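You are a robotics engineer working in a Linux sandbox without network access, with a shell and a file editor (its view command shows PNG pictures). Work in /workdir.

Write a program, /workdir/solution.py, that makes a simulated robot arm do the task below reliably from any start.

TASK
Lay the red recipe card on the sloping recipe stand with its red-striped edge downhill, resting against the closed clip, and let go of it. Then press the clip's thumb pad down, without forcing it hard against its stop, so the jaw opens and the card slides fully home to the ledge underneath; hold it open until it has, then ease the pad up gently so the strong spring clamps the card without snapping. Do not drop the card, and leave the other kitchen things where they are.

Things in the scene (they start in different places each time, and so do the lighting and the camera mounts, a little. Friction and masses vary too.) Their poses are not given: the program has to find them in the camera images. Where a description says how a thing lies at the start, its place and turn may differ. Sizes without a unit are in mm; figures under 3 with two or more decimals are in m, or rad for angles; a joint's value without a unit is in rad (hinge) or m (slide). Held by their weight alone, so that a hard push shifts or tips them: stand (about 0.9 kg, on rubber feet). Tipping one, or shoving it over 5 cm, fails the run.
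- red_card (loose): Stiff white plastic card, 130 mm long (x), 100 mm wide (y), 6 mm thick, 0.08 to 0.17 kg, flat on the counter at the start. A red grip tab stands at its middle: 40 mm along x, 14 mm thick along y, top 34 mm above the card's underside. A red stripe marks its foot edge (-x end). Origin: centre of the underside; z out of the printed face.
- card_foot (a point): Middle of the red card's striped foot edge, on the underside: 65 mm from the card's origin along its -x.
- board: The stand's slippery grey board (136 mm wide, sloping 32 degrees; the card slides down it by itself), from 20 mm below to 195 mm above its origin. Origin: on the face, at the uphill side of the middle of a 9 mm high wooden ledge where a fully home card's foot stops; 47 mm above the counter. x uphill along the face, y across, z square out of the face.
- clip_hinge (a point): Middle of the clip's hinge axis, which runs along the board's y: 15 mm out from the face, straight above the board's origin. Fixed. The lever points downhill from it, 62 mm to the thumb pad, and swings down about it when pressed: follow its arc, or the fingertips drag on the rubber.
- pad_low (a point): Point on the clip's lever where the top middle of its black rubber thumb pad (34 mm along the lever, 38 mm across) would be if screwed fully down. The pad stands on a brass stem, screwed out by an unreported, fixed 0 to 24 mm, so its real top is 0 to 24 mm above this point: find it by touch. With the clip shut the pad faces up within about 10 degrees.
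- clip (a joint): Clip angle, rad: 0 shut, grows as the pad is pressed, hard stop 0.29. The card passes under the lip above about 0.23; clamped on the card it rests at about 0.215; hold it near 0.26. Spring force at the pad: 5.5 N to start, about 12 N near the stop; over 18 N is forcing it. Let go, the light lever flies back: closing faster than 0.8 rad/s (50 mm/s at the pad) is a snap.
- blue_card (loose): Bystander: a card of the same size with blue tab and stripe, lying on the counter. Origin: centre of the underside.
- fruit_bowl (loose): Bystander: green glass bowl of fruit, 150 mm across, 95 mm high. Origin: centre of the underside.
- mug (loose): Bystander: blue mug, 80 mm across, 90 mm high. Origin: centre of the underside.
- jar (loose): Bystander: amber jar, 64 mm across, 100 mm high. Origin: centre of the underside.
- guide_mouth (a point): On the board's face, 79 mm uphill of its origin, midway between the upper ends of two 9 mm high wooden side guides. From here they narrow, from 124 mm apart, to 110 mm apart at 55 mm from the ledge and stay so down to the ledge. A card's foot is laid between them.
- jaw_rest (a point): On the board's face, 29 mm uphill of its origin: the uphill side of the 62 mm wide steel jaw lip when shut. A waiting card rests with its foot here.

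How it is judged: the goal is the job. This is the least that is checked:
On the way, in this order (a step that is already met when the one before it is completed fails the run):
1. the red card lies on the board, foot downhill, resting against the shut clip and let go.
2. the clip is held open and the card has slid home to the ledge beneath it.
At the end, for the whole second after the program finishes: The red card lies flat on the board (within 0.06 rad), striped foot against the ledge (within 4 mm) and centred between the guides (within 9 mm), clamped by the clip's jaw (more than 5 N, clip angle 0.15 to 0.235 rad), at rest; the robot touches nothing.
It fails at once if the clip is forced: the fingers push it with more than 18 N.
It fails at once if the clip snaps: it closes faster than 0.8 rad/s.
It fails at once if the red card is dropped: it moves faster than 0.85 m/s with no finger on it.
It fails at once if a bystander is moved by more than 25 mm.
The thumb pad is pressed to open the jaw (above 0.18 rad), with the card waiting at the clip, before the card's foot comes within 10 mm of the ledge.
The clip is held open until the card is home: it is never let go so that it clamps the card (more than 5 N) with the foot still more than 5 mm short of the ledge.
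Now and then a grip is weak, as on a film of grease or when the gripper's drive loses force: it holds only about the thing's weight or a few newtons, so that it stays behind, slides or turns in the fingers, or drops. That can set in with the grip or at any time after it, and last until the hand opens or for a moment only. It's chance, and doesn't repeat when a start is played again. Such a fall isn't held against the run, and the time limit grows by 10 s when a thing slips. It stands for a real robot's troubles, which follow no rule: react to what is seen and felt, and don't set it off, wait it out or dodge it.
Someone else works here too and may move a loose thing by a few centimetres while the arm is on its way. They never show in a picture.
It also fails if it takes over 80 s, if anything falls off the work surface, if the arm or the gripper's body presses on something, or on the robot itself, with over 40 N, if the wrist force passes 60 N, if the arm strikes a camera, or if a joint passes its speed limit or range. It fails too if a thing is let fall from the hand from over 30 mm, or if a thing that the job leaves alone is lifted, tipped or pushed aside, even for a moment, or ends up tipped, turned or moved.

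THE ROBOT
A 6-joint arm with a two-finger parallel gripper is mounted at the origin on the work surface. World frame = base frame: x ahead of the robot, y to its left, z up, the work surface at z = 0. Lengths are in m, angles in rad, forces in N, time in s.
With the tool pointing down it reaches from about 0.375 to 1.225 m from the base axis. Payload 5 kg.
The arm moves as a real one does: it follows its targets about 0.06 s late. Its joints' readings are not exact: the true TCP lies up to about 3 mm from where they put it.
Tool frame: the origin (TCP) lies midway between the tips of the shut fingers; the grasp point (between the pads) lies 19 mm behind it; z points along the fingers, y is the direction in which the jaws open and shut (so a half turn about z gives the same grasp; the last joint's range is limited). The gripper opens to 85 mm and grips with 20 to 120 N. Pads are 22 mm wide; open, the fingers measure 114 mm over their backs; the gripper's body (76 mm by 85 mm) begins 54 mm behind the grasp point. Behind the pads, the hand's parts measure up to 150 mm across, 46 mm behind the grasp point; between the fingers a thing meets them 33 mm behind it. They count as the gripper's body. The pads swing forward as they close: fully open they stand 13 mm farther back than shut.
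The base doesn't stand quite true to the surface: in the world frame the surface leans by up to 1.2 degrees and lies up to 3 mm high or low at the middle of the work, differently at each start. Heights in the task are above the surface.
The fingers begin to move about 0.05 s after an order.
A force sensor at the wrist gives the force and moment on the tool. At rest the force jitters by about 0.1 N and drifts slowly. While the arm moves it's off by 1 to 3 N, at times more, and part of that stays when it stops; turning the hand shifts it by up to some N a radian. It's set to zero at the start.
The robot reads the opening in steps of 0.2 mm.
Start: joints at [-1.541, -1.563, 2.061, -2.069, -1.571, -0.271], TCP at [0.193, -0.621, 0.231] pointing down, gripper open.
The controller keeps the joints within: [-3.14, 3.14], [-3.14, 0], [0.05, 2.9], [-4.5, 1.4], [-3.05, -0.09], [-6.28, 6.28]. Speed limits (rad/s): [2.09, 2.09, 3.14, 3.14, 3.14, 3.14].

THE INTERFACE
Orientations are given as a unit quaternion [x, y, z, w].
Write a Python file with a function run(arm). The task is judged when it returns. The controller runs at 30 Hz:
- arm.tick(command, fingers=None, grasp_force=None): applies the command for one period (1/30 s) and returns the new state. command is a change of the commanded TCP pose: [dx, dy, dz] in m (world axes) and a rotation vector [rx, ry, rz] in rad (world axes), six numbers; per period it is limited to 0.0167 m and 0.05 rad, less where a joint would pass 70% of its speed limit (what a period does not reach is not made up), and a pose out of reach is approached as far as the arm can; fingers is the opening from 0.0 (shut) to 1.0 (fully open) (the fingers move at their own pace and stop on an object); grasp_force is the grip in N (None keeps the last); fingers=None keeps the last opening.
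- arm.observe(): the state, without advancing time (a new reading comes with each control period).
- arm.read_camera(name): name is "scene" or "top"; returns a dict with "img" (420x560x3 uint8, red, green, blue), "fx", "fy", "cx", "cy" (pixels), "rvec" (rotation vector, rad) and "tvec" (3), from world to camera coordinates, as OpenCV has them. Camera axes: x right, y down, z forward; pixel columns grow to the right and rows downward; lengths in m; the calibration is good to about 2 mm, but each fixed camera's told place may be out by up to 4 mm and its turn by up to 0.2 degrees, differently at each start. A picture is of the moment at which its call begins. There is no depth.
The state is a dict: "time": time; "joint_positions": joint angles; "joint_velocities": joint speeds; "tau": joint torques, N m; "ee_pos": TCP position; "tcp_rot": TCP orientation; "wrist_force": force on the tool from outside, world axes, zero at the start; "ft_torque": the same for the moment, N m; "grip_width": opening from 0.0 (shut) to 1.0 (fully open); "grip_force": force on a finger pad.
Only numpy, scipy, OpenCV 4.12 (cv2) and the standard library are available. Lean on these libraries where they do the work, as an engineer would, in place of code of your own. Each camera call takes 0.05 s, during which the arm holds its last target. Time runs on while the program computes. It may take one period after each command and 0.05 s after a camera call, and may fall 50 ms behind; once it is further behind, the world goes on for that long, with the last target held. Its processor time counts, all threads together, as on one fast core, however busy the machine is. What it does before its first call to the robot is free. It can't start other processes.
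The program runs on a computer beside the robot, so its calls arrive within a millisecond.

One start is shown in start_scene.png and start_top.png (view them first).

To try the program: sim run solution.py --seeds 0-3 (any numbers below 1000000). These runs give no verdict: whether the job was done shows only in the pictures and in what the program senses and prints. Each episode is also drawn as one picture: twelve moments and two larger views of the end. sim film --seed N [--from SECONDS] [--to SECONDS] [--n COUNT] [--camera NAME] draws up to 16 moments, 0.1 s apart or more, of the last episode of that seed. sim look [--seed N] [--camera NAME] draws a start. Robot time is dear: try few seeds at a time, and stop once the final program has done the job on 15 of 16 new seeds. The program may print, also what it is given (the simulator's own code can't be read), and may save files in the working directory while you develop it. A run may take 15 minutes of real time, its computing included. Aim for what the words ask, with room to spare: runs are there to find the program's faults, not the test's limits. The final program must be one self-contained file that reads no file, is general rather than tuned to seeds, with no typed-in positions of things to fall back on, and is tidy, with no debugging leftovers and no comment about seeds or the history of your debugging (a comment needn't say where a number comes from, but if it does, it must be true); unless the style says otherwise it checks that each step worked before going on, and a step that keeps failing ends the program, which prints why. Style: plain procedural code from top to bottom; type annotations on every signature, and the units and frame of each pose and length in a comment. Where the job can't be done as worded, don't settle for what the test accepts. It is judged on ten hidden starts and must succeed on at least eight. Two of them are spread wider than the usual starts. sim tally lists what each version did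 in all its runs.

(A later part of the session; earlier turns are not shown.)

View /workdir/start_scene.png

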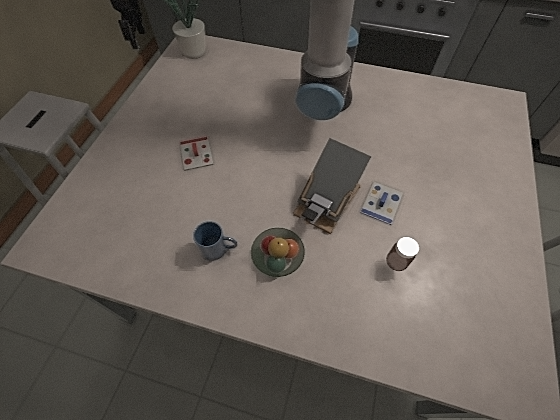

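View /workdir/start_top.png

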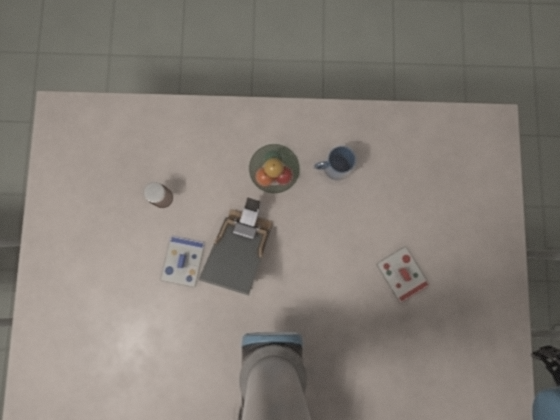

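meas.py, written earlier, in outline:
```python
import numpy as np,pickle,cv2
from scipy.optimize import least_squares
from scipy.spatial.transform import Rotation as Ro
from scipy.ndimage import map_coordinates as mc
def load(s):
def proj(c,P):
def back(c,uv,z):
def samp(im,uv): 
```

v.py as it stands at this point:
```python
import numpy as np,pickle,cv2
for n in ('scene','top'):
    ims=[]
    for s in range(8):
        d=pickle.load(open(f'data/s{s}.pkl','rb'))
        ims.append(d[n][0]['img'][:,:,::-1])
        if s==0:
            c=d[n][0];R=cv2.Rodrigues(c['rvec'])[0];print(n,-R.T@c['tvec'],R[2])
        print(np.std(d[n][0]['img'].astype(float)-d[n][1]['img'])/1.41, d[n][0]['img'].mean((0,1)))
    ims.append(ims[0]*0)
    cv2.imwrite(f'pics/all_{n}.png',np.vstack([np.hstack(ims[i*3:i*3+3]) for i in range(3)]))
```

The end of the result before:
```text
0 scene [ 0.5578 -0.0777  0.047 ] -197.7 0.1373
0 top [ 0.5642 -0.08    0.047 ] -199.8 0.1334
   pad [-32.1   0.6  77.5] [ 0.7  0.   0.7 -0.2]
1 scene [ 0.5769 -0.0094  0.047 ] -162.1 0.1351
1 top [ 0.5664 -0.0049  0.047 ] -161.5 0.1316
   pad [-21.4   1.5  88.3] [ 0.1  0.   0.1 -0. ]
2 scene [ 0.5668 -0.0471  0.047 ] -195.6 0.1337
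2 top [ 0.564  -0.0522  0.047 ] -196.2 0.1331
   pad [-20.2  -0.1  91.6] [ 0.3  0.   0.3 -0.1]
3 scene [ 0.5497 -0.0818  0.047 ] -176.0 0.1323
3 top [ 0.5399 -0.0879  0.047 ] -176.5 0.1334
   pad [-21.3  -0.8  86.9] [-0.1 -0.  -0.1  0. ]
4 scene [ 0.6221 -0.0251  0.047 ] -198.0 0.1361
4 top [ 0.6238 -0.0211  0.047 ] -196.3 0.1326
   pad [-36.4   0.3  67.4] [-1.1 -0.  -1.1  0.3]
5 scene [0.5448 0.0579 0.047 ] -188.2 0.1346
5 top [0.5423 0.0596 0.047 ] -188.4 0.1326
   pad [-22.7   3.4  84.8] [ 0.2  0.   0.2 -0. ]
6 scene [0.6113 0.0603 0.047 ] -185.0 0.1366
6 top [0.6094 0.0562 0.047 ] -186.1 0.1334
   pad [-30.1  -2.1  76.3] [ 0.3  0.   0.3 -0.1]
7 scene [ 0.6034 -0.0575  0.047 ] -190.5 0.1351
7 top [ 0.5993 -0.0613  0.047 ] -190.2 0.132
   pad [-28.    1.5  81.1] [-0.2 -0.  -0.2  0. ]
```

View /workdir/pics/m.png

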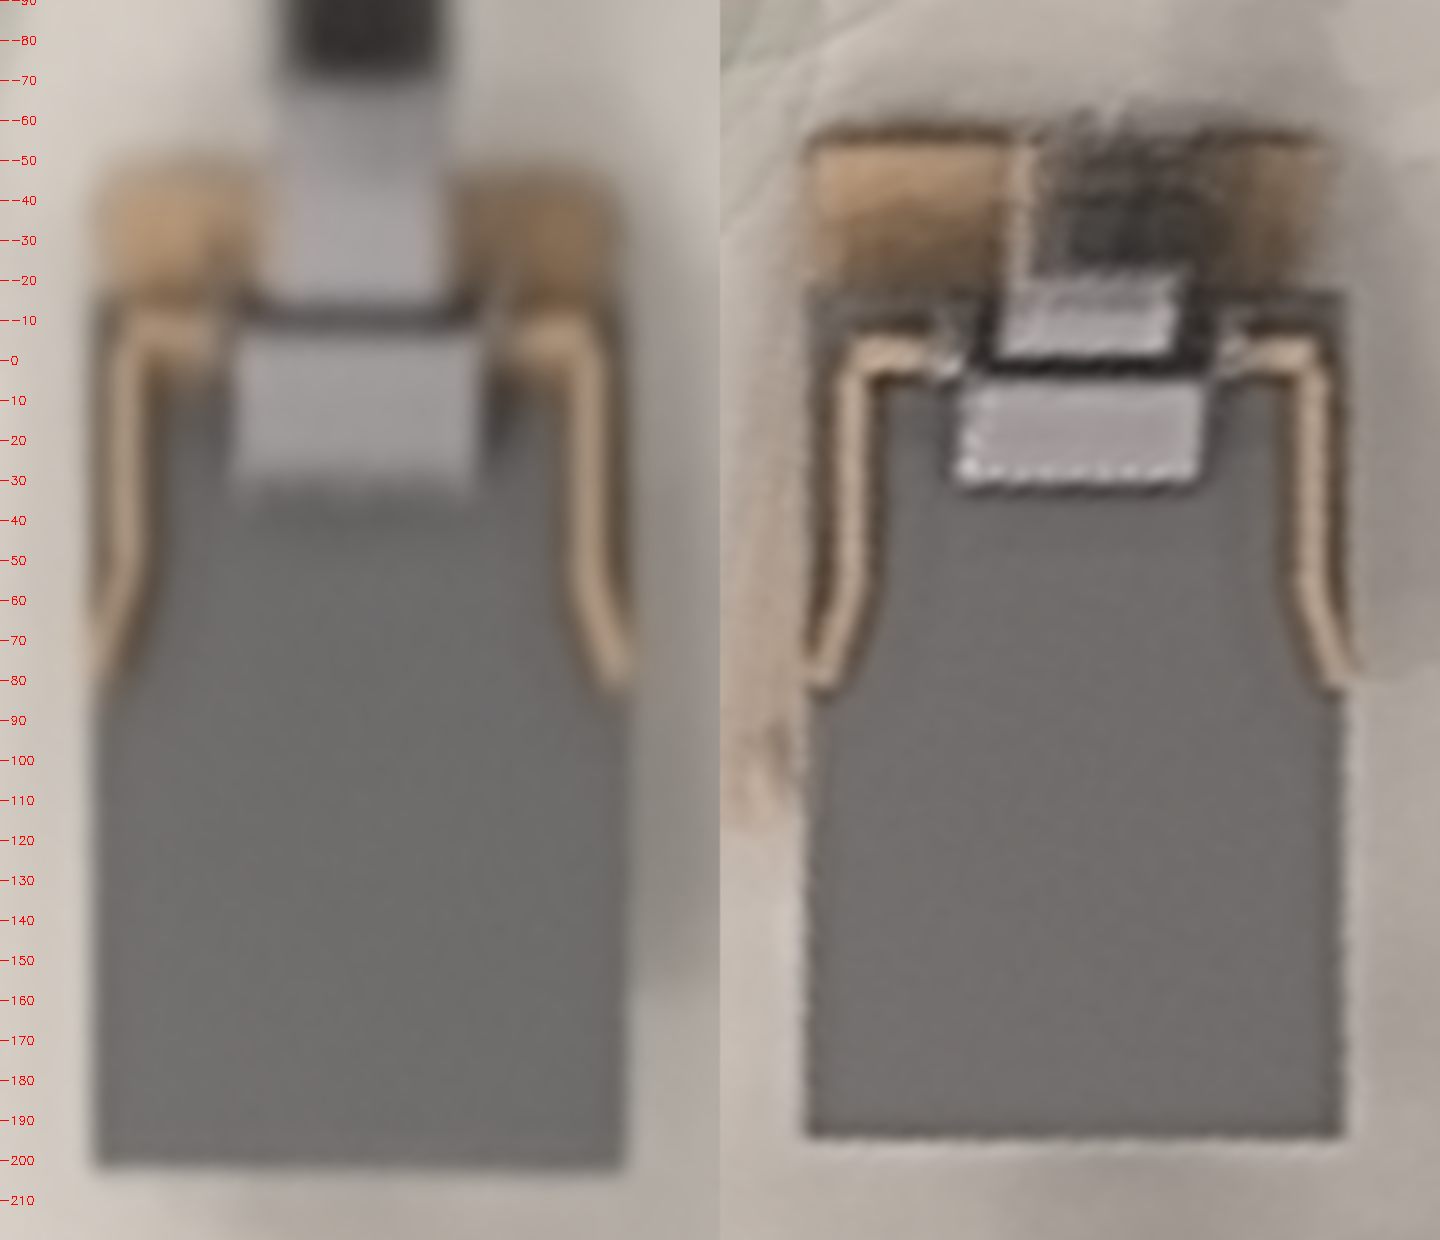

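```bash
cd /workdir; cat > meas2.py <<'E'
from meas import *
X,Y=np.meshgrid(np.arange(-.075,.0751,.001),np.arange(-.06,.0601,.001))
dots=[(-21,32,6.5,1),(24,36,7.5,-.4),(45,32,9,1),(-24,-30,7,-.4),(32,-32,12,1)]
def tmpl(dots,sx):
    T=((abs(X*1e3-sx)<6)&(abs(Y)<.048))*1.
    for x,y,r,v in dots: T+=v*(np.hypot(X*1e3-x,Y*1e3-y)<r)
    return cv2.GaussianBlur(T,(0,0),3)
T=tmpl(dots,-57);M=~((abs(X)<.035)&(abs(Y)<.02))
acc={'top':[],'scene':[]}
for s in range(8):
  C=load(s)
  for n in C:
    c=C[n];im=c['img'];F=cv2.GaussianBlur((im[...,0]-im[...,1])/(im[...,0]+im[...,1]+10),(0,0),.7)
    o=back(c,cd[n][s],.006)
    uv=lambda p:proj(c,np.stack([X,Y,0*X],-1)@Ro.from_euler('z',p[2]).as_matrix().T+[p[0],p[1],.006])
    def res(p):
        u=uv(p);f=mc(F,[u[...,1][M],u[...,0][M]],order=1);A=np.c_[T[M],np.ones(M.sum())];return f-A@np.linalg.lstsq(A,f)[0]
    y=min(np.arange(0,6.28,.1),key=lambda y:(res([o[0],o[1],y])**2).sum())
    r=least_squares(res,[o[0],o[1],y],x_scale=[.001,.001,.02]);print(s,n,r.x.round(4),r.fun.std())
    a=samp(im,uv(r.x));acc[n].append(a/np.median(a)*170)
im=np.hstack([np.mean(acc[n],0) for n in acc]);np.save('data/cardavg.npy',im)
big=cv2.resize(np.clip(im,0,255).astype('u1')[::-1,:,::-1],None,fx=6,fy=6,interpolation=cv2.INTER_CUBIC)
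for k in (0,151):
  cv2.rectangle(big,((k+10)*6+3,63),((k+140)*6+3,663),(255,0,0));cv2.rectangle(big,((k+55)*6+3,53*6+3),((k+95)*6+3,67*6+3),(255,0,0))
cv2.imwrite('pics/m.png',big)
for k in (0,151):
  a=im[:,k:k+151];F=a[...,0]-a[...,1];F-=np.median(F)
  for x,y,r,v in dots:
    w=np.clip(F*np.sign(v)-3,0,None)*(np.hypot(X*1e3-x,Y*1e3-y)<r+4);print(((w*X).sum()/w.sum()*1e3).round(1),((w*Y).sum()/w.sum()*1e3).round(1),np.sqrt((w>w.max()/2).sum()/np.pi).round(1),w.max().round())
  print(F[30:90,5:35].mean(0).round(),F[:,15:21].mean(1).round()[[*range(5,20),*range(101,116)]])
E
python3 meas2.py
```

View /workdir/pics/m.png

```text
0 scene [0.4227 0.2497 4.6096] 0.023630702477544913
0 top [0.4406 0.2507 4.6033] 0.014882553164156055
1 scene [0.4677 0.1903 3.6808] 0.019835580128443737
1 top [0.4638 0.1966 3.682 ] 0.02095239316965872
2 scene [0.5302 0.3656 4.9588] 0.020583227155592545
2 top [0.5395 0.3638 4.957 ] 0.011908441952408099
3 scene [0.5275 0.2346 5.0924] 0.021408238471201834
3 top [0.5268 0.2329 5.0901] 0.015371176325614
4 scene [0.4256 0.4197 3.0266] 0.02349801124603012
4 top [0.4322 0.4171 3.0214] 0.018729694604283656
5 scene [ 0.3535 -0.3439  4.5229] 0.028995916350922676
5 top [ 0.3486 -0.3415  4.5141] 0.017023229001148114
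6 scene [ 0.6073 -0.1849  1.7823] 0.03488417649462562
6 top [ 0.6089 -0.1857  1.7697] 0.01470813655080586
7 scene [0.4166 0.1943 1.3232] 0.03240691133890414
7 top [0.4228 0.1902 1.3268] 0.01917480742603772
-21.1 31.3 7.3 24.0
22.6 36.0 7.1 13.0
44.5 31.0 8.3 39.0
-22.7 -29.8 8.0 12.0
32.5 -31.5 10.4 50.0
[ 9. 13. 17. 21. 26. 31. 36. 41. 45. 49. 53. 55. 56. 56. 55. 53. 50. 46.
 42. 37. 32. 26. 22. 17. 13. 10.  7.  4.  2.  1.] [ 2.  3.  5.  7. 10. 12. 16. 19. 23. 27. 30. 34. 37. 41. 44. 48. 47. 44.
 41. 38. 35. 31. 27. 24. 20. 16. 13. 10.  8.  5.]
-20.9 30.7 8.0 23.0
22.8 36.0 8.1 15.0
44.8 30.9 8.4 31.0
-23.5 -32.0 8.1 12.0
32.2 -30.3 11.2 41.0
[ 8. 11. 15. 19. 24. 29. 33. 38. 42. 46. 49. 51. 52. 52. 51. 49. 46. 43.
 38. 34. 29. 24. 20. 16. 12.  8.  6.  3.  1.  0.] [ 2.  4.  6.  8. 11. 13. 16. 19. 23. 26. 29. 32. 34. 37. 40. 44. 42. 40.
 37. 34. 31. 28. 24. 21. 18. 15. 12.  9.  7.  4.]
```

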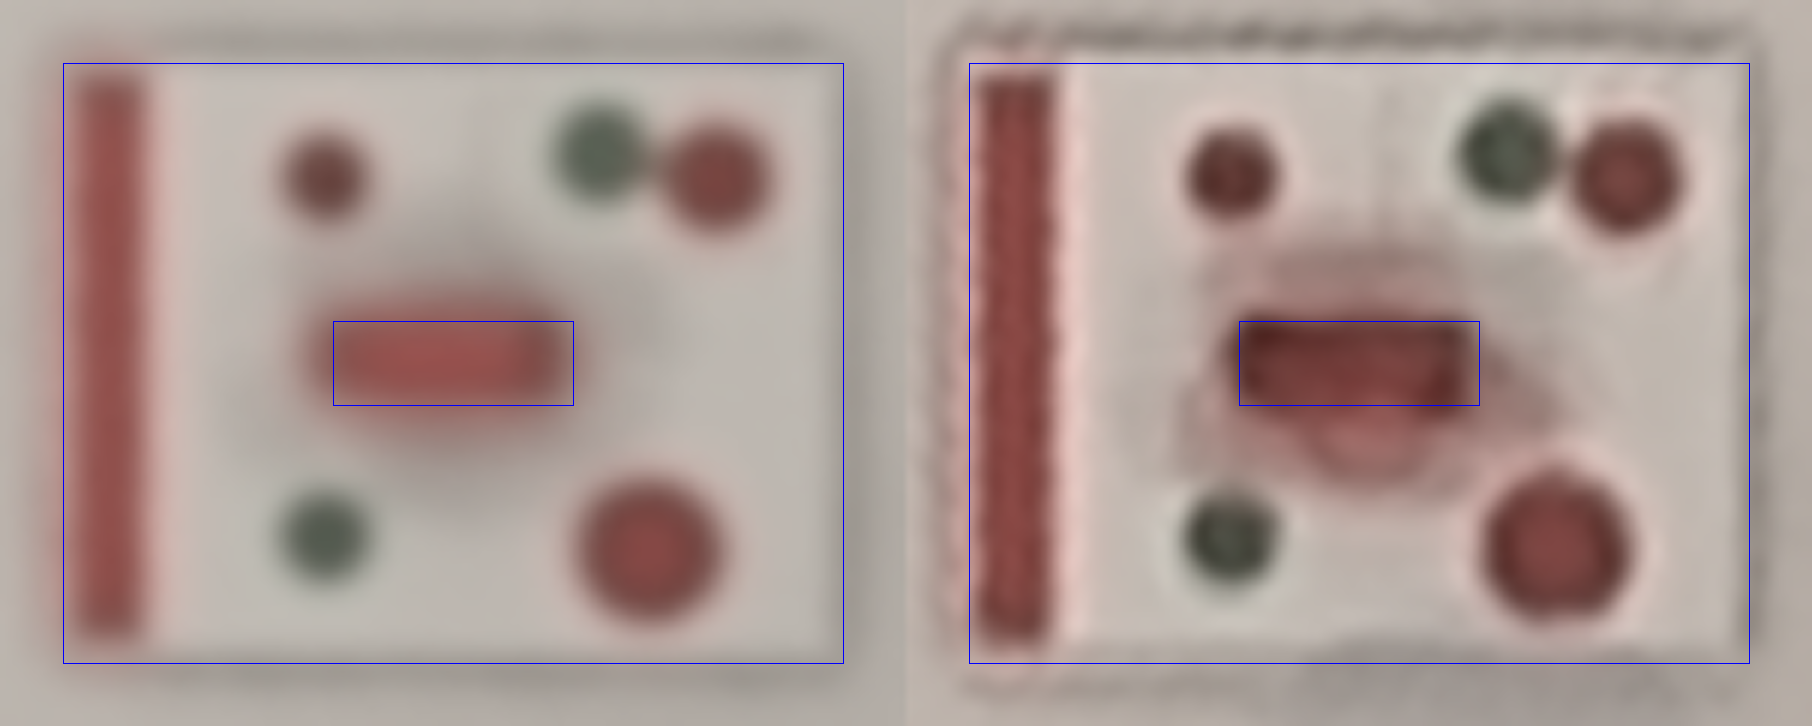

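```bash
cd /workdir; cat > p1.py <<'E'
"""Lay the red recipe card on the stand and clamp it under the clip.

Lengths are in m, angles in rad, forces in N, times in s.  A pose is a 4x4 matrix that
takes points from a thing's own frame to the world frame unless its comment says otherwise.
  card frame:  origin at the centre of the underside, -x to the foot, z out of the print.
  board frame: origin on the face at the ledge, x uphill, y across, z out of the face.
  tool frame:  origin at the TCP, z along the fingers, y along the jaws' travel.
"""
from typing import Any, Callable, Optional

import cv2
import numpy as np
from numpy.typing import ArrayLike
from scipy.ndimage import map_coordinates
from scipy.optimize import least_squares
from scipy.spatial.transform import Rotation

Array = np.ndarray
View = dict[str, Any]       # one camera's calibration and pictures, see look()
Shifts = dict[str, Array]   # per camera, the correction to its told calibration (pixels)

CAMERAS = ("scene", "top")
PERIOD = 1 / 30

# The card (m, card frame).
CARD_HALF = (0.065, 0.050)
CARD_FACE_Z = 0.006
TAB_BOX = ((-0.020, 0.020), (-0.007, 0.007), (0.006, 0.034))
STRIPE = (-0.056, 0.006, 0.0475)    # x of its middle, half size along x and along y
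DOTS = ((-0.020, 0.030, 0.007, 1.0), (0.045, 0.030, 0.0095, 1.0), (0.034, -0.032, 0.012, 1.0),
        (0.026, 0.034, 0.008, -0.5), (-0.020, -0.030, 0.007, -0.5))    # x, y, radius, redness

# The stand (m, board frame, but BOARD_HEIGHT is above the counter).
SLOPE = np.radians(32)
BOARD_HEIGHT = 0.047
JAW_REST_X = 0.029
HINGE = np.array([0.0, 0.0, 0.015])
CLIP_BOX = ((-0.010, 0.029), (-0.033, 0.033), (0.0, 0.022))
# Lines that show on the stand: the two ends, the direction across, and whether the line is
# a wooden rail (a bright ridge) or the board's rim (a step from dark to bright).
STAND_LINES = [((0.195, -0.055, 0), (0.195, 0.055, 0), (1, 0, 0), False)] + [
    line for s in (-1, 1) for line in (
        ((0.095, s * 0.068, 0), (0.140, s * 0.068, 0), (0, s, 0), False),
        ((0.140, s * 0.068, 0), (0.185, s * 0.068, 0), (0, s, 0), False),
        ((0.006, s * 0.058, 0.009), (0.028, s * 0.058, 0.009), (0, s, 0), True),
        ((0.028, s * 0.058, 0.009), (0.050, s * 0.058, 0.009), (0, s, 0), True),
        ((-0.003, s * 0.043, 0.009), (-0.003, s * 0.053, 0.009), (1, 0, 0), True))]
# Top of the thumb pad from the hinge with the clip shut: level distance, range of heights (m).
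PAD_OUT = 0.058
PAD_UP = (0.028, 0.052)

# The arm's Denavit-Hartenberg rows (d m, a m, alpha rad), used to mask it out of pictures.
ARM_DH = ((0.1807, 0, np.pi / 2), (0, -0.6127, 0), (0, -0.5716, 0),
          (0.1742, 0, np.pi / 2), (0.1199, 0, -np.pi / 2), (0.1166, 0, 0))
JAW_SPAN = 0.085


class StepFailed(Exception):
    """A step did not work; the message says why."""


# ---------------------------------------------------------------- geometry

def make_pose(position: ArrayLike = (0, 0, 0), rotvec: ArrayLike = (0, 0, 0)) -> Array:
    """Pose from a position (m) and a rotation vector (rad), both in the parent frame."""
    pose = np.eye(4)
    pose[:3, :3] = Rotation.from_rotvec(rotvec).as_matrix()
    pose[:3, 3] = position
    return pose


def transform(pose: Array, points: ArrayLike) -> Array:
    """Points (m) taken from the pose's own frame to its parent frame."""
    return np.asarray(points) @ pose[:3, :3].T + pose[:3, 3]


def turn_between(start: Array, end: Array) -> Array:
    """Rotation vector (rad, world axes) from one pose to another."""
    return Rotation.from_matrix(end[:3, :3] @ start[:3, :3].T).as_rotvec()


def shifted(pose: Array, offset: ArrayLike) -> Array:
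    """The pose moved by an offset (m, world axes)."""
    return make_pose(offset) @ pose


def yaw_of(pose: Array) -> float:
    """Heading of the pose's x axis (rad, world frame)."""
    return float(np.arctan2(pose[1, 0], pose[0, 0]))


def wrap(angle: float) -> float:
    """The same angle between -pi and pi (rad)."""
    return (angle + np.pi) % (2 * np.pi) - np.pi


def box_corners(box: ArrayLike) -> Array:
    """The eight corners of a box given as its x, y and z ranges (m, any frame)."""
    return np.stack(np.meshgrid(*box), -1).reshape(-1, 3)


def tool_pose(state: dict) -> Array:
    """The tool's pose as the joints report it."""
    return make_pose(state["ee_pos"], Rotation.from_quat(state["tcp_rot"]).as_rotvec())


# ---------------------------------------------------------------- pictures

def project(view: View, points: Array) -> Array:
    """Pixels (column, row) of points (m, world frame)."""
    seen = transform(view["from_world"], points)
    return seen[..., :2] / seen[..., 2:] * view["focal"] + view["centre"]


def back_project(view: View, pixels: Array, height: float) -> Array:
    """Points (m, world frame) at a given world z (m) that show at these pixels."""
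    camera = np.linalg.inv(view["from_world"])
    rays = np.c_[(pixels - view["centre"]) / view["focal"], np.ones(len(pixels))] @ camera[:3, :3].T
    return camera[:3, 3] + rays * ((height - camera[2, 3]) / rays[:, 2:])


def sample(image: Array, pixels: Array, order: int = 1) -> Array:
    """Values of a one-channel image at pixels (column, row)."""
    return map_coordinates(image, np.moveaxis(pixels[..., ::-1], -1, 0), order=order, mode="nearest")


def paint_hull(mask: Array, view: View, points: Array) -> None:
    """Mark in the mask what the hull of these points (m, world frame) covers."""
    hull = cv2.convexHull(np.round(project(view, points)).astype(np.int32))
    cv2.fillConvexPoly(mask, hull, 1)


def robot_mask(view: View, state: dict) -> Array:
    """Image that is 1 where the hand, the wrist or the forearm is."""
    mask = np.zeros(view["luma"].shape, np.uint8)
    gap = state["grip_width"] * JAW_SPAN / 2
    for box in (((-0.014, 0.014), (-gap - 0.018, gap + 0.018), (-0.045, 0.0)),
                ((-0.021, 0.021), (-0.066 - gap / 4, 0.066 + gap / 4), (-0.110, -0.045)),
                ((-0.040, 0.040), (-0.044, 0.044), (-0.180, -0.073))):    # m, tool frame
        paint_hull(mask, view, transform(tool_pose(state), box_corners(box)))
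    frames = [make_pose(rotvec=(0, 0, np.pi))]
    for angle, (d, a, alpha) in zip(state["joint_positions"], ARM_DH):
        frames.append(frames[-1] @ make_pose((0, 0, d), (0, 0, angle)) @ make_pose((a, 0, 0), (alpha, 0, 0)))
    chain = [transform(frames[2], (0, 0, 0.04)), transform(frames[3], (0, 0, 0.04))]
    chain += [frame[:3, 3] for frame in frames[4:]]
    for ends in zip(chain, chain[1:]):
        depth = transform(view["from_world"], ends)[:, 2].min()
        first, last = np.round(project(view, np.array(ends))).astype(int).tolist()
        cv2.line(mask, first, last, 1, int(0.115 * view["focal"][0] / max(depth, 0.1)))
    return mask


def look(arm: Any, shifts: Shifts, frames: int = 1) -> list[View]:
    """Both cameras' views, each the mean of some frames, with the arm standing still."""
    views = []
    for name in CAMERAS:
        shots = [arm.read_camera(name) for _ in range(frames)]
        shot = shots[0]
        rgb = np.mean([s["img"] for s in shots], 0, dtype=np.float32)
        red, green, blue = cv2.split(rgb)
        luma = cv2.cvtColor(rgb, cv2.COLOR_RGB2GRAY)
        level = cv2.GaussianBlur(luma, (0, 0), 2.0) + 20
        view = {"name": name, "from_world": make_pose(shot["tvec"], shot["rvec"]),
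                "focal": np.array([shot["fx"], shot["fy"]]),
                "centre": np.array([shot["cx"], shot["cy"]]) + shifts.get(name, 0.0),
                "luma": cv2.GaussianBlur(luma, (0, 0), 0.6),
                "red": cv2.GaussianBlur(red - green, (0, 0), 0.8) / level,
                "wood": cv2.GaussianBlur(np.minimum(red - green, green - blue), (0, 0), 0.8) / level}
        view["robot"] = robot_mask(view, arm.observe())
        views.append(view)
    return views


# ---------------------------------------------------------------- finding the stand

def board_pose(x: float, y: float, yaw: float) -> Array:
    """Pose of the board for a stand at x, y (m, world frame) whose uphill heading is yaw (rad)."""
    return make_pose((x, y, BOARD_HEIGHT), (0, 0, yaw)) @ make_pose(rotvec=(0, -SLOPE, 0))


def search_stand(view: View) -> Array:
    """Rough board pose: wooden rails round a dark, colourless board that ends in a dark pad."""
    wood = view["wood"] - np.median(view["wood"])
    shade = np.log(view["luma"] + 10)
    rails = [(x, s * 0.058, 0.009) for x in (0.0, 0.02, 0.04, 0.06) for s in (-1, 1)]
    rim = np.array([(x, s, 0) for x in (0.10, 0.14, 0.18) for s in (-1, 1)])
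    inside = np.r_[rim * (1, 0.057, 0), [(0.183, y, 0) for y in (-0.04, 0, 0.04)]]
    outside = np.r_[rim * (1, 0.079, 0), [(0.215, y, 0) for y in (-0.04, 0, 0.04)]]
    middle = [(x, y, 0) for x in (0.05, 0.09) for y in (-0.03, 0.03)]
    pad = [(-0.028, 0, 0.080)]    # all m, board frame

    spots = back_project(view, np.argwhere(wood > 0.06)[:, ::-1], BOARD_HEIGHT)
    spots = spots[(np.hypot(*spots.T[:2]) > 0.25) & (np.hypot(*spots.T[:2]) < 1.1)]
    cells = np.unique(np.round(spots[:, :2] / 0.008), axis=0)
    around = np.argwhere(np.ones((13, 13))) - 6
    places = np.unique((cells[:, None] + around).reshape(-1, 2), axis=0) * 0.008
    if not len(places):
        raise StepFailed("no wood in the picture, so no stand")
    offsets = np.c_[places, np.zeros(len(places))][:, None]
    best_score, best = -np.inf, np.eye(4)
    for yaw in np.linspace(-np.pi, np.pi, 72, endpoint=False):
        pose = board_pose(0, 0, yaw)
        wood_on, wood_off, dark, bright, pad_shade = (
            sample(image, project(view, transform(pose, points) + offsets), 0) for image, points in
            ((wood, rails), (wood, middle), (shade, inside), (shade, outside), (shade, pad)))
        score = (5 * (np.clip(wood_on, 0, 0.1).mean(1) - np.abs(wood_off).mean(1))
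                 + np.clip(bright - dark, -0.4, 0.4).mean(1) - dark.std(1)
                 + 0.3 * np.clip(bright.mean(1) - pad_shade[:, 0], 0, 0.7))
        if score.max() > best_score:
            best_score, best = score.max(), board_pose(*places[score.argmax()], yaw)
    return best


def measure_lines(view: View, board: Array, reach: float) -> tuple[Array, Array]:
    """Pixels at which the stand's lines show within reach (m) of a guess, and their normals."""
    steps = np.arange(-reach - 0.004, reach + 0.004, 0.00025)    # m across the line
    found, normals = [], []
    for start, end, across, is_rail in STAND_LINES:
        strip = np.linspace(start, end, 14) + steps[:, None, None] * np.array(across)
        pixels = project(view, transform(board, strip))
        profile = sample(view["luma"], pixels).mean(1)
        if is_rail:
            response = 2 * profile[16:-16] - profile[:-32] - profile[32:]
        else:
            response = profile[22:-10] - profile[10:-22]
        line = pixels[16 + response.argmax()]
        along = line[-1] - line[0]
        found.append(line.mean(0))
        normals.append(np.array([-along[1], along[0]]) / np.linalg.norm(along))
    return np.array(found), np.array(normals)


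def find_stand(views: list[View]) -> tuple[Array, Shifts]:
    """The board's pose, and the shifts that make both cameras agree about it."""
    rough = search_stand(views[CAMERAS.index("top")])
    middles = np.array([np.add(start, end) / 2 for start, end, _, _ in STAND_LINES])
    # Unknowns: offset (m) and turn (rad) in world axes, then each camera's shift (pixels).
    spread = np.array([0.03, 0.03, 0.003, 0.008, 0.008, 0.2] + [1.2] * 4)

    def posed(p: Array) -> Array:
        return make_pose(rough[:3, 3] + p[:3], p[3:6]) @ shifted(rough, -rough[:3, 3])

    def misfit(p: Array) -> Array:
        points = transform(posed(p), middles)
        gaps = [((project(view, points) + shift - found) * normals).sum(1) / 0.3
                for view, shift, (found, normals) in zip(views, p[6:].reshape(2, 2), lines)]
        return np.concatenate(gaps + [0.5 * p / spread])

    p = np.zeros(10)
    for reach in (0.014, 0.010, 0.006, 0.004):
        lines = [measure_lines({**view, "centre": view["centre"] + shift}, posed(p), reach)
                 for view, shift in zip(views, p[6:].reshape(2, 2))]
        p = least_squares(misfit, p, x_scale=spread, loss="soft_l1").x
    if np.median(np.abs(misfit(p)[:-10])) > 1.5:
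        raise StepFailed("the stand's outline does not fit the pictures")
    return posed(p), dict(zip(CAMERAS, p[6:].reshape(2, 2)))


# ---------------------------------------------------------------- finding the card

def print_at(points: Array, blur: float) -> tuple[Array, Array]:
    """Ink cover and redness of the card's print at points (m, card frame), blurred (m)."""
    def soft(depth: Array) -> Array:
        return 0.5 + 0.5 * np.tanh(0.85 * depth / blur)

    x, y = points[..., 0], points[..., 1]
    ink = (soft(x - STRIPE[0] + STRIPE[1]) - soft(x - STRIPE[0] - STRIPE[1])) * soft(STRIPE[2] - np.abs(y))
    redness = ink.copy()
    for dot_x, dot_y, radius, dot_redness in DOTS:
        dot = soft(radius - np.hypot(x - dot_x, y - dot_y))
        ink, redness = ink + dot, redness + dot_redness * dot
    return ink, redness


def flat_grid(xs: Array, ys: Array, z: float) -> Array:
    """Grid of points (m, any frame) in the plane at z, indexed [y, x]."""
    return np.stack(np.broadcast_arrays(xs[None, :], ys[:, None], z), -1)


def fit_card(views: list[View], guess: Array, spread: ArrayLike, board: Array,
             shift_spread: float = 0.3) -> tuple[Array, float, Shifts]:
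    """Fit the card's print to the pictures.

    spread says how far the guess may be out (3 in m, 3 in rad, card axes) and shift_spread how
    far each camera may be (pixels).  Returns the card's pose, how well the best view matches
    (a correlation, up to 1) and the cameras' extra shifts.
    """
    face = flat_grid(np.arange(-0.0625, 0.063, 0.0025), np.arange(-0.0475, 0.048, 0.0025),
                     CARD_FACE_Z).reshape(-1, 3)
    spread = np.r_[spread, [shift_spread] * 4]

    def posed(p: Array) -> Array:
        return guess @ make_pose(p[:3], p[3:6])

    def visible(view: View, card: Array) -> Array:
        hidden = view["robot"].copy()
        paint_hull(hidden, view, transform(card, box_corners(TAB_BOX)))
        paint_hull(hidden, view, transform(board, box_corners(CLIP_BOX)))
        hidden = cv2.dilate(hidden, np.ones((3, 3), np.uint8))
        return sample(hidden, project(view, transform(card, face)), 0) == 0

    def compare(p: Array) -> list[tuple[Array, Array]]:
        """Pairs of seen and expected patterns, each with mean 0 and variance 1."""
        pairs = []
        for index, image, points, expected in patterns:
            seen = sample(image, project(views[index], transform(posed(p), points)) + p[6:].reshape(2, 2)[index])
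            pairs.append(((seen - seen.mean()) / (seen.std() + 1e-6), expected))
        return pairs

    def misfit(p: Array) -> Array:
        return np.concatenate([seen - expected for seen, expected in compare(p)] + [0.7 * p / spread])

    p = np.zeros(10)
    for channels in (("red",), ("red", "luma")):    # colour is blurred, so it pulls in from afar
        patterns = []
        for index, view in enumerate(views):
            points = face[visible(view, posed(p))]
            ink, redness = print_at(points, 0.0025)[0], print_at(points, 0.006)[1]
            if ink.sum() < 50:
                continue
            for channel in channels:
                expected = redness if channel == "red" else -ink
                patterns.append((index, view[channel], points, (expected - expected.mean()) / expected.std()))
        if not patterns:
            return guess, 0.0, {}
        p = least_squares(misfit, p, x_scale=np.r_[[0.003] * 3, [0.05] * 3, [1] * 4], loss="soft_l1",
                          diff_step=None, max_nfev=15, ftol=1e-4).x
    match = np.reshape([np.mean(seen * expected) for seen, expected in compare(p)], (-1, 2)).min(1).max()
    return posed(p), float(match), dict(zip(CAMERAS, p[6:].reshape(2, 2)))


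def search_card(view: View, plane: Array, xs: tuple[float, float], ys: tuple[float, float]) -> Array:
    """Rough pose of the card if it lies on the plane's z = 0 within x and y ranges (m, plane frame)."""
    step = 0.004
    grid = flat_grid(np.arange(*xs, step), np.arange(*ys, step), CARD_FACE_Z)
    redness = sample(view["red"], project(view, transform(plane, grid)))
    patch = flat_grid(np.arange(-20, 21) * step, np.arange(-20, 21) * step, 0.0)
    best_score, best = -np.inf, np.eye(4)
    for yaw in np.linspace(-np.pi, np.pi, 36, endpoint=False):
        points = transform(make_pose(rotvec=(0, 0, -yaw)), patch)
        tab = np.exp(-(points[..., 0] / 0.025) ** 4 - (points[..., 1] / 0.013) ** 2)
        template = (print_at(points, 0.006)[1] + 0.7 * tab).astype(np.float32)
        _, score, _, (column, row) = cv2.minMaxLoc(cv2.matchTemplate(redness, template, cv2.TM_CCOEFF_NORMED))
        if score > best_score:
            best_score, best = score, make_pose(grid[row + 20, column + 20] * (1, 1, 0), (0, 0, yaw))
    return plane @ best
E
cat > t1.py <<'E'
import pickle,time,sys,glob
from p1 import *
cv2.setNumThreads(1)
class A:
    def __init__(s,f): s.d=pickle.load(open(f,'rb'));s.i=0
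    def observe(s): return s.d['state']
    def read_camera(s,n): s.i+=1;return s.d[n][s.i%4]
if __name__=='__main__':
  for s in range(8):
    t=time.time();V=look(A(f'data/s{s}.pkl'),{},3);t0=time.time();B,sh=find_stand(V);t1=time.time()
    print(s,B[:3,3].round(4),np.degrees(yaw_of(B)).round(1),np.degrees([np.arcsin(B[2,0]),B[2,1]]).round(1),np.round(list(sh.values()),1).ravel(),round(t0-t,2),round(t1-t0,2))
    V=look(A(f'data/s{s}.pkl'),sh,3)
    for v in V:
      t=time.time();g=search_card(v,np.eye(4),(0.05,1.0),(-.7,.7));t1=time.time()
      c,m,e=fit_card(V,g,(.02,.02,.005,.012,.012,.2),B,.8)
      print('    ',c[:3,3].round(4),round(yaw_of(c),3),c[:3,2].round(3),round(m,2),np.round(list(e.values()),1).ravel(),round(t1-t,2),round(time.time()-t1,2))
    # pad
    L=B@make_pose(HINGE,(0,SLOPE,0));best=[]
    sq=flat_grid(np.linspace(-.017,.017,12),np.linspace(-.019,.019,12),0).reshape(-1,3)
    G=np.stack(np.meshgrid(np.arange(-.072,-.045,.001),np.arange(-.004,.0041,.001),np.arange(.015,.065,.001)),-1).reshape(-1,1,3)
    sc=sum(np.log(sample(v['luma'],project(v,transform(L,G+sq)))).mean(1) for v in V);print('     pad',G[sc.argmin()]*1e3)
E
OMP_NUM_THREADS=1 python3 t1.py
```

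```text
0 [ 0.5598 -0.0764  0.0491] 161.2 [31.4 -0.1] [-0.9 -1.   0.4 -2.3] 0.04 0.53
     [0.4344 0.2518 0.0068] -1.684 [-0.003 -0.008  1.   ] 0.91 [ 0.1 -0.   0.1 -0.2] 0.1 0.3
     [0.4348 0.2518 0.0071] -1.681 [-0.003 -0.002  1.   ] 0.91 [ 0.1 -0.1  0.2 -0.1] 0.12 0.36
     pad [[-59.   4.  23.]]
1 [ 0.5694 -0.0087  0.047 ] -161.4 [30.9 -0.7] [-0.8  1.  -1.4  0.5] 0.02 0.53
     [0.4668 0.1919 0.0023] -2.604 [-0.007  0.009  1.   ] 0.89 [-0.1 -0.  -0.   0. ] 0.11 0.22
     [0.4667 0.1919 0.0023] -2.607 [ 0.002 -0.007  1.   ] 0.88 [ 0. -0. -0. -0.] 0.07 0.1
     pad [[-57.   0.  30.]]
2 [ 0.5616 -0.0486  0.0479] 164.7 [30.8 -0.9] [ 0.1  1.2  0.7 -1.8] 0.02 0.39
     [0.533  0.364  0.0086] -1.326 [0.002 0.004 1.   ] 0.95 [ 0.  -0.1 -0.  -0.2] 0.07 0.13
     [0.5334 0.3642 0.0083] -1.325 [0.002 0.004 1.   ] 0.95 [ 0.  -0.2 -0.  -0. ] 0.06 0.16
     pad [[-56.   2.  41.]]
3 [ 0.5389 -0.0866  0.059 ] -175.7 [29.8  0.2] [ 0.4  4.6 -0.1 -1.1] 0.03 0.36
     [0.5219 0.2311 0.0148] -1.196 [-0.016  0.018  1.   ] 0.93 [ 0.  -0.   0.  -0.1] 0.06 0.17
     [0.522  0.2313 0.0142] -1.196 [-0.015  0.019  1.   ] 0.93 [-0.  -0.2  0.  -0. ] 0.06 0.19
     pad [[-54.   2.  28.]]
4 [ 0.6208 -0.0177  0.0453] 162.9 [32.   0.8] [-1.6 -0.7  1.7 -0.3] 0.02 0.48
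     [0.4323 0.4208 0.0051] 3.023 [ 0.01  -0.001  1.   ] 0.93 [ 0.2 -0.1  0.3  0. ] 0.12 0.38
     [0.4323 0.4207 0.0054] 3.024 [0.011 0.004 1.   ] 0.93 [ 0.2 -0.   0.3  0. ] 0.11 0.35
     pad [[-59.   2.  27.]]
5 [0.5435 0.0617 0.0496] 172.1 [31.2 -0.3] [-1.2  0.6  0.5  0.1] 0.03 0.58
     [ 0.3502 -0.3399 -0.0024] -1.768 [-0.012 -0.033  0.999] 0.9 [-0.1 -0.1 -0.1  0. ] 0.1 0.25
     [ 0.3502 -0.3399 -0.0024] -1.768 [-0.012 -0.033  0.999] 0.9 [-0.1 -0.1 -0.1  0. ] 0.09 0.29
     pad [[-56.   4.  35.]]
6 [0.6085 0.0639 0.0503] 175.2 [31.1  0.4] [-1.1  0.7  1.4  0.3] 0.03 0.49
     [ 0.6093 -0.182   0.0048] 1.785 [-0.06  -0.014  0.998] 0.89 [ 0.  -0.   0.1 -0.1] 0.1 0.21
     [ 0.6095 -0.1822  0.0042] 1.782 [-0.044 -0.03   0.999] 0.89 [ 0.1 -0.   0.  -0. ] 0.1 0.18
     pad [[-59.   4.  27.]]
7 [ 0.5999 -0.0617  0.0596] 169.9 [30.1 -0.5] [ 0.7  3.2  0.  -0.3] 0.02 0.54
     [0.4192 0.1868 0.0172] 1.328 [-0.013 -0.008  1.   ] 0.91 [-0.   0.1  0.1 -0.3] 0.09 0.19
     [0.4199 0.1865 0.017 ] 1.326 [-0.01  -0.006  1.   ] 0.91 [ 0.1 -0.2 -0.  -0.1] 0.09 0.27
     pad [[-55.   1.  24.]]
```

```bash
cd /workdir; sed -i 's|sum(1) / 0.3$|sum(1) / 0.5|; s|gaps + \[0.5 \* p / spread\]|gaps + [p / spread]|; s|\[0.03, 0.03, 0.003, 0.008, 0.008, 0.2\] + \[1.2\] \* 4|[0.1, 0.1, 0.003, 0.008, 0.008, 0.5] + [1.5] * 4|' p1.py
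cat > t2.py <<'E'
from t1 import *
np.set_printoptions(linewidth=200,suppress=True)
R=[];ims=[]
for s in range(8):
    V=look(A(f'data/s{s}.pkl'),{},3);B,sh=find_stand(V)
    print(s,B[:3,3].round(4),np.degrees(yaw_of(B)).round(1),np.degrees([np.arcsin(B[2,0]),B[2,1]]).round(1),np.round(list(sh.values()),1).ravel())
    V=look(A(f'data/s{s}.pkl'),sh,3);r=[]
    for v in V:
        f,n=measure_lines(v,B,.005);m=np.array([np.add(a,b)/2 for a,b,_,_ in STAND_LINES]);ac=np.array([l[2] for l in STAND_LINES])
        p=project(v,transform(B,m));q=project(v,transform(B,m+ac*.001))
        r.append(((f-p)*n).sum(1)/((q-p)*n).sum(1))
        g=flat_grid(np.arange(-.03,.215,.001),np.arange(-.085,.085,.001),0.);g[...,2]=np.where(g[...,0]<.085,.009,0)
        ims.append(sample(v['luma'],project(v,transform(B,g))))
    R.append(np.concatenate(r))
print(np.round(R,1));print(np.mean(R,0).round(1))
im=np.vstack([np.hstack(ims[i*4:i*4+4]) for i in range(4)]);cv2.imwrite('pics/m.png',cv2.resize(im*1.4,None,fx=1.8,fy=1.8))
E
python3 t2.py
```

View /workdir/pics/m.png

```text
0 [ 0.5613 -0.078   0.0483] 161.2 [31.8 -0. ] [-0.2 -1.4 -0.2 -1.7]
1 [ 0.5689 -0.008   0.0465] -161.4 [31.7 -0.1] [-1.   1.  -1.   0.5]
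2 [ 0.5638 -0.0494  0.0467] 164.5 [31.7 -0.2] [ 0.6  0.5  0.4 -0.9]
3 [ 0.5431 -0.0859  0.0482] -175.8 [31.8  0.1] [0.4 1.4 0.4 0.1]
4 [ 0.6217 -0.0213  0.0469] 163.1 [32.   0.2] [-0.3 -0.4  0.3  0. ]
5 [0.5433 0.06   0.0476] 172.0 [31.8 -0.1] [-0.6  0.4 -0.2  0.1]
6 [0.6081 0.0612 0.0478] 175.2 [31.8  0.1] [-0.1  0.5  0.4  0.2]
7 [ 0.6018 -0.061   0.049 ] 169.7 [31.7 -0. ] [ 0.7  0.6  0.4 -0.2]
[[-0.2 -1.7  1.8 -0.  -0.  -0.   0.8  1.5 -0.8 -1.   0.5  1.8 -0.3  0.3 -0.3 -0.3 -2.5  0.5 -0.7 -0.2 -0.5 -0.5]
 [-0.5 -0.3  0.5 -0.3 -0.3  0.3 -0.   0.5  0.   0.  -0.3  1.8 -0.5 -0.  -0.2 -0.2 -1.7  0.8 -1.  -0.8 -0.8 -0.2]
 [-0.5 -1.   0.2 -0.5 -0.7  0.2 -0.   0.3 -1.5 -1.5  0.2  2.8 -0.3  0.3 -0.3 -0.3 -3.   0.5  0.2 -0.5 -0.2 -0.5]
 [-0.5  1.   1.3 -0.7 -0.2  0.2  2.  -0.3  0.  -0.5 -0.   4.8  1.   1.7 -0.  -0.5 -0.7  4.8  4.8 -0.5 -0.7 -1. ]
 [-0.2  0.2  0.2 -0.   0.5  2.   1.   1.  -0.  -0.3 -1.   0.2  0.3  0.3 -1.  -1.   0.5 -1.2 -1.5  0.2  0.2 -1. ]
 [ 0.5  0.  -0.2  0.5  0.2  0.2  0.3  0.3 -0.  -0.5 -1.   2.  -0.3 -0.  -0.3 -0.3 -2.5  0.5 -0.7 -0.  -0.2  0. ]
 [ 0.   0.7  0.2  0.2  0.2  1.3  0.5  0.8 -0.   0.3 -1.7  2.3  0.   0.5 -0.8 -0.5 -0.7 -0.5 -0.5 -0.2  0.2 -1.2]
 [ 0.5  1.5  1.3 -1.  -0.7 -0.5  0.3 -0.  -0.  -0.3 -0.2  4.8  0.3  0.5  0.3  0.3 -2.5  4.8  4.8 -1.  -1.  -0.2]]
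[-0.1  0.1  0.7 -0.2 -0.1  0.5  0.6  0.5 -0.3 -0.5 -0.4  2.5  0.   0.4 -0.3 -0.3 -1.7  1.3  0.7 -0.4 -0.4 -0.6]
[ WARN:0@7.263] global loadsave.cpp:1063 imwrite_ Unsupported depth image for selected encoder is fallbacked to CV_8U.
```

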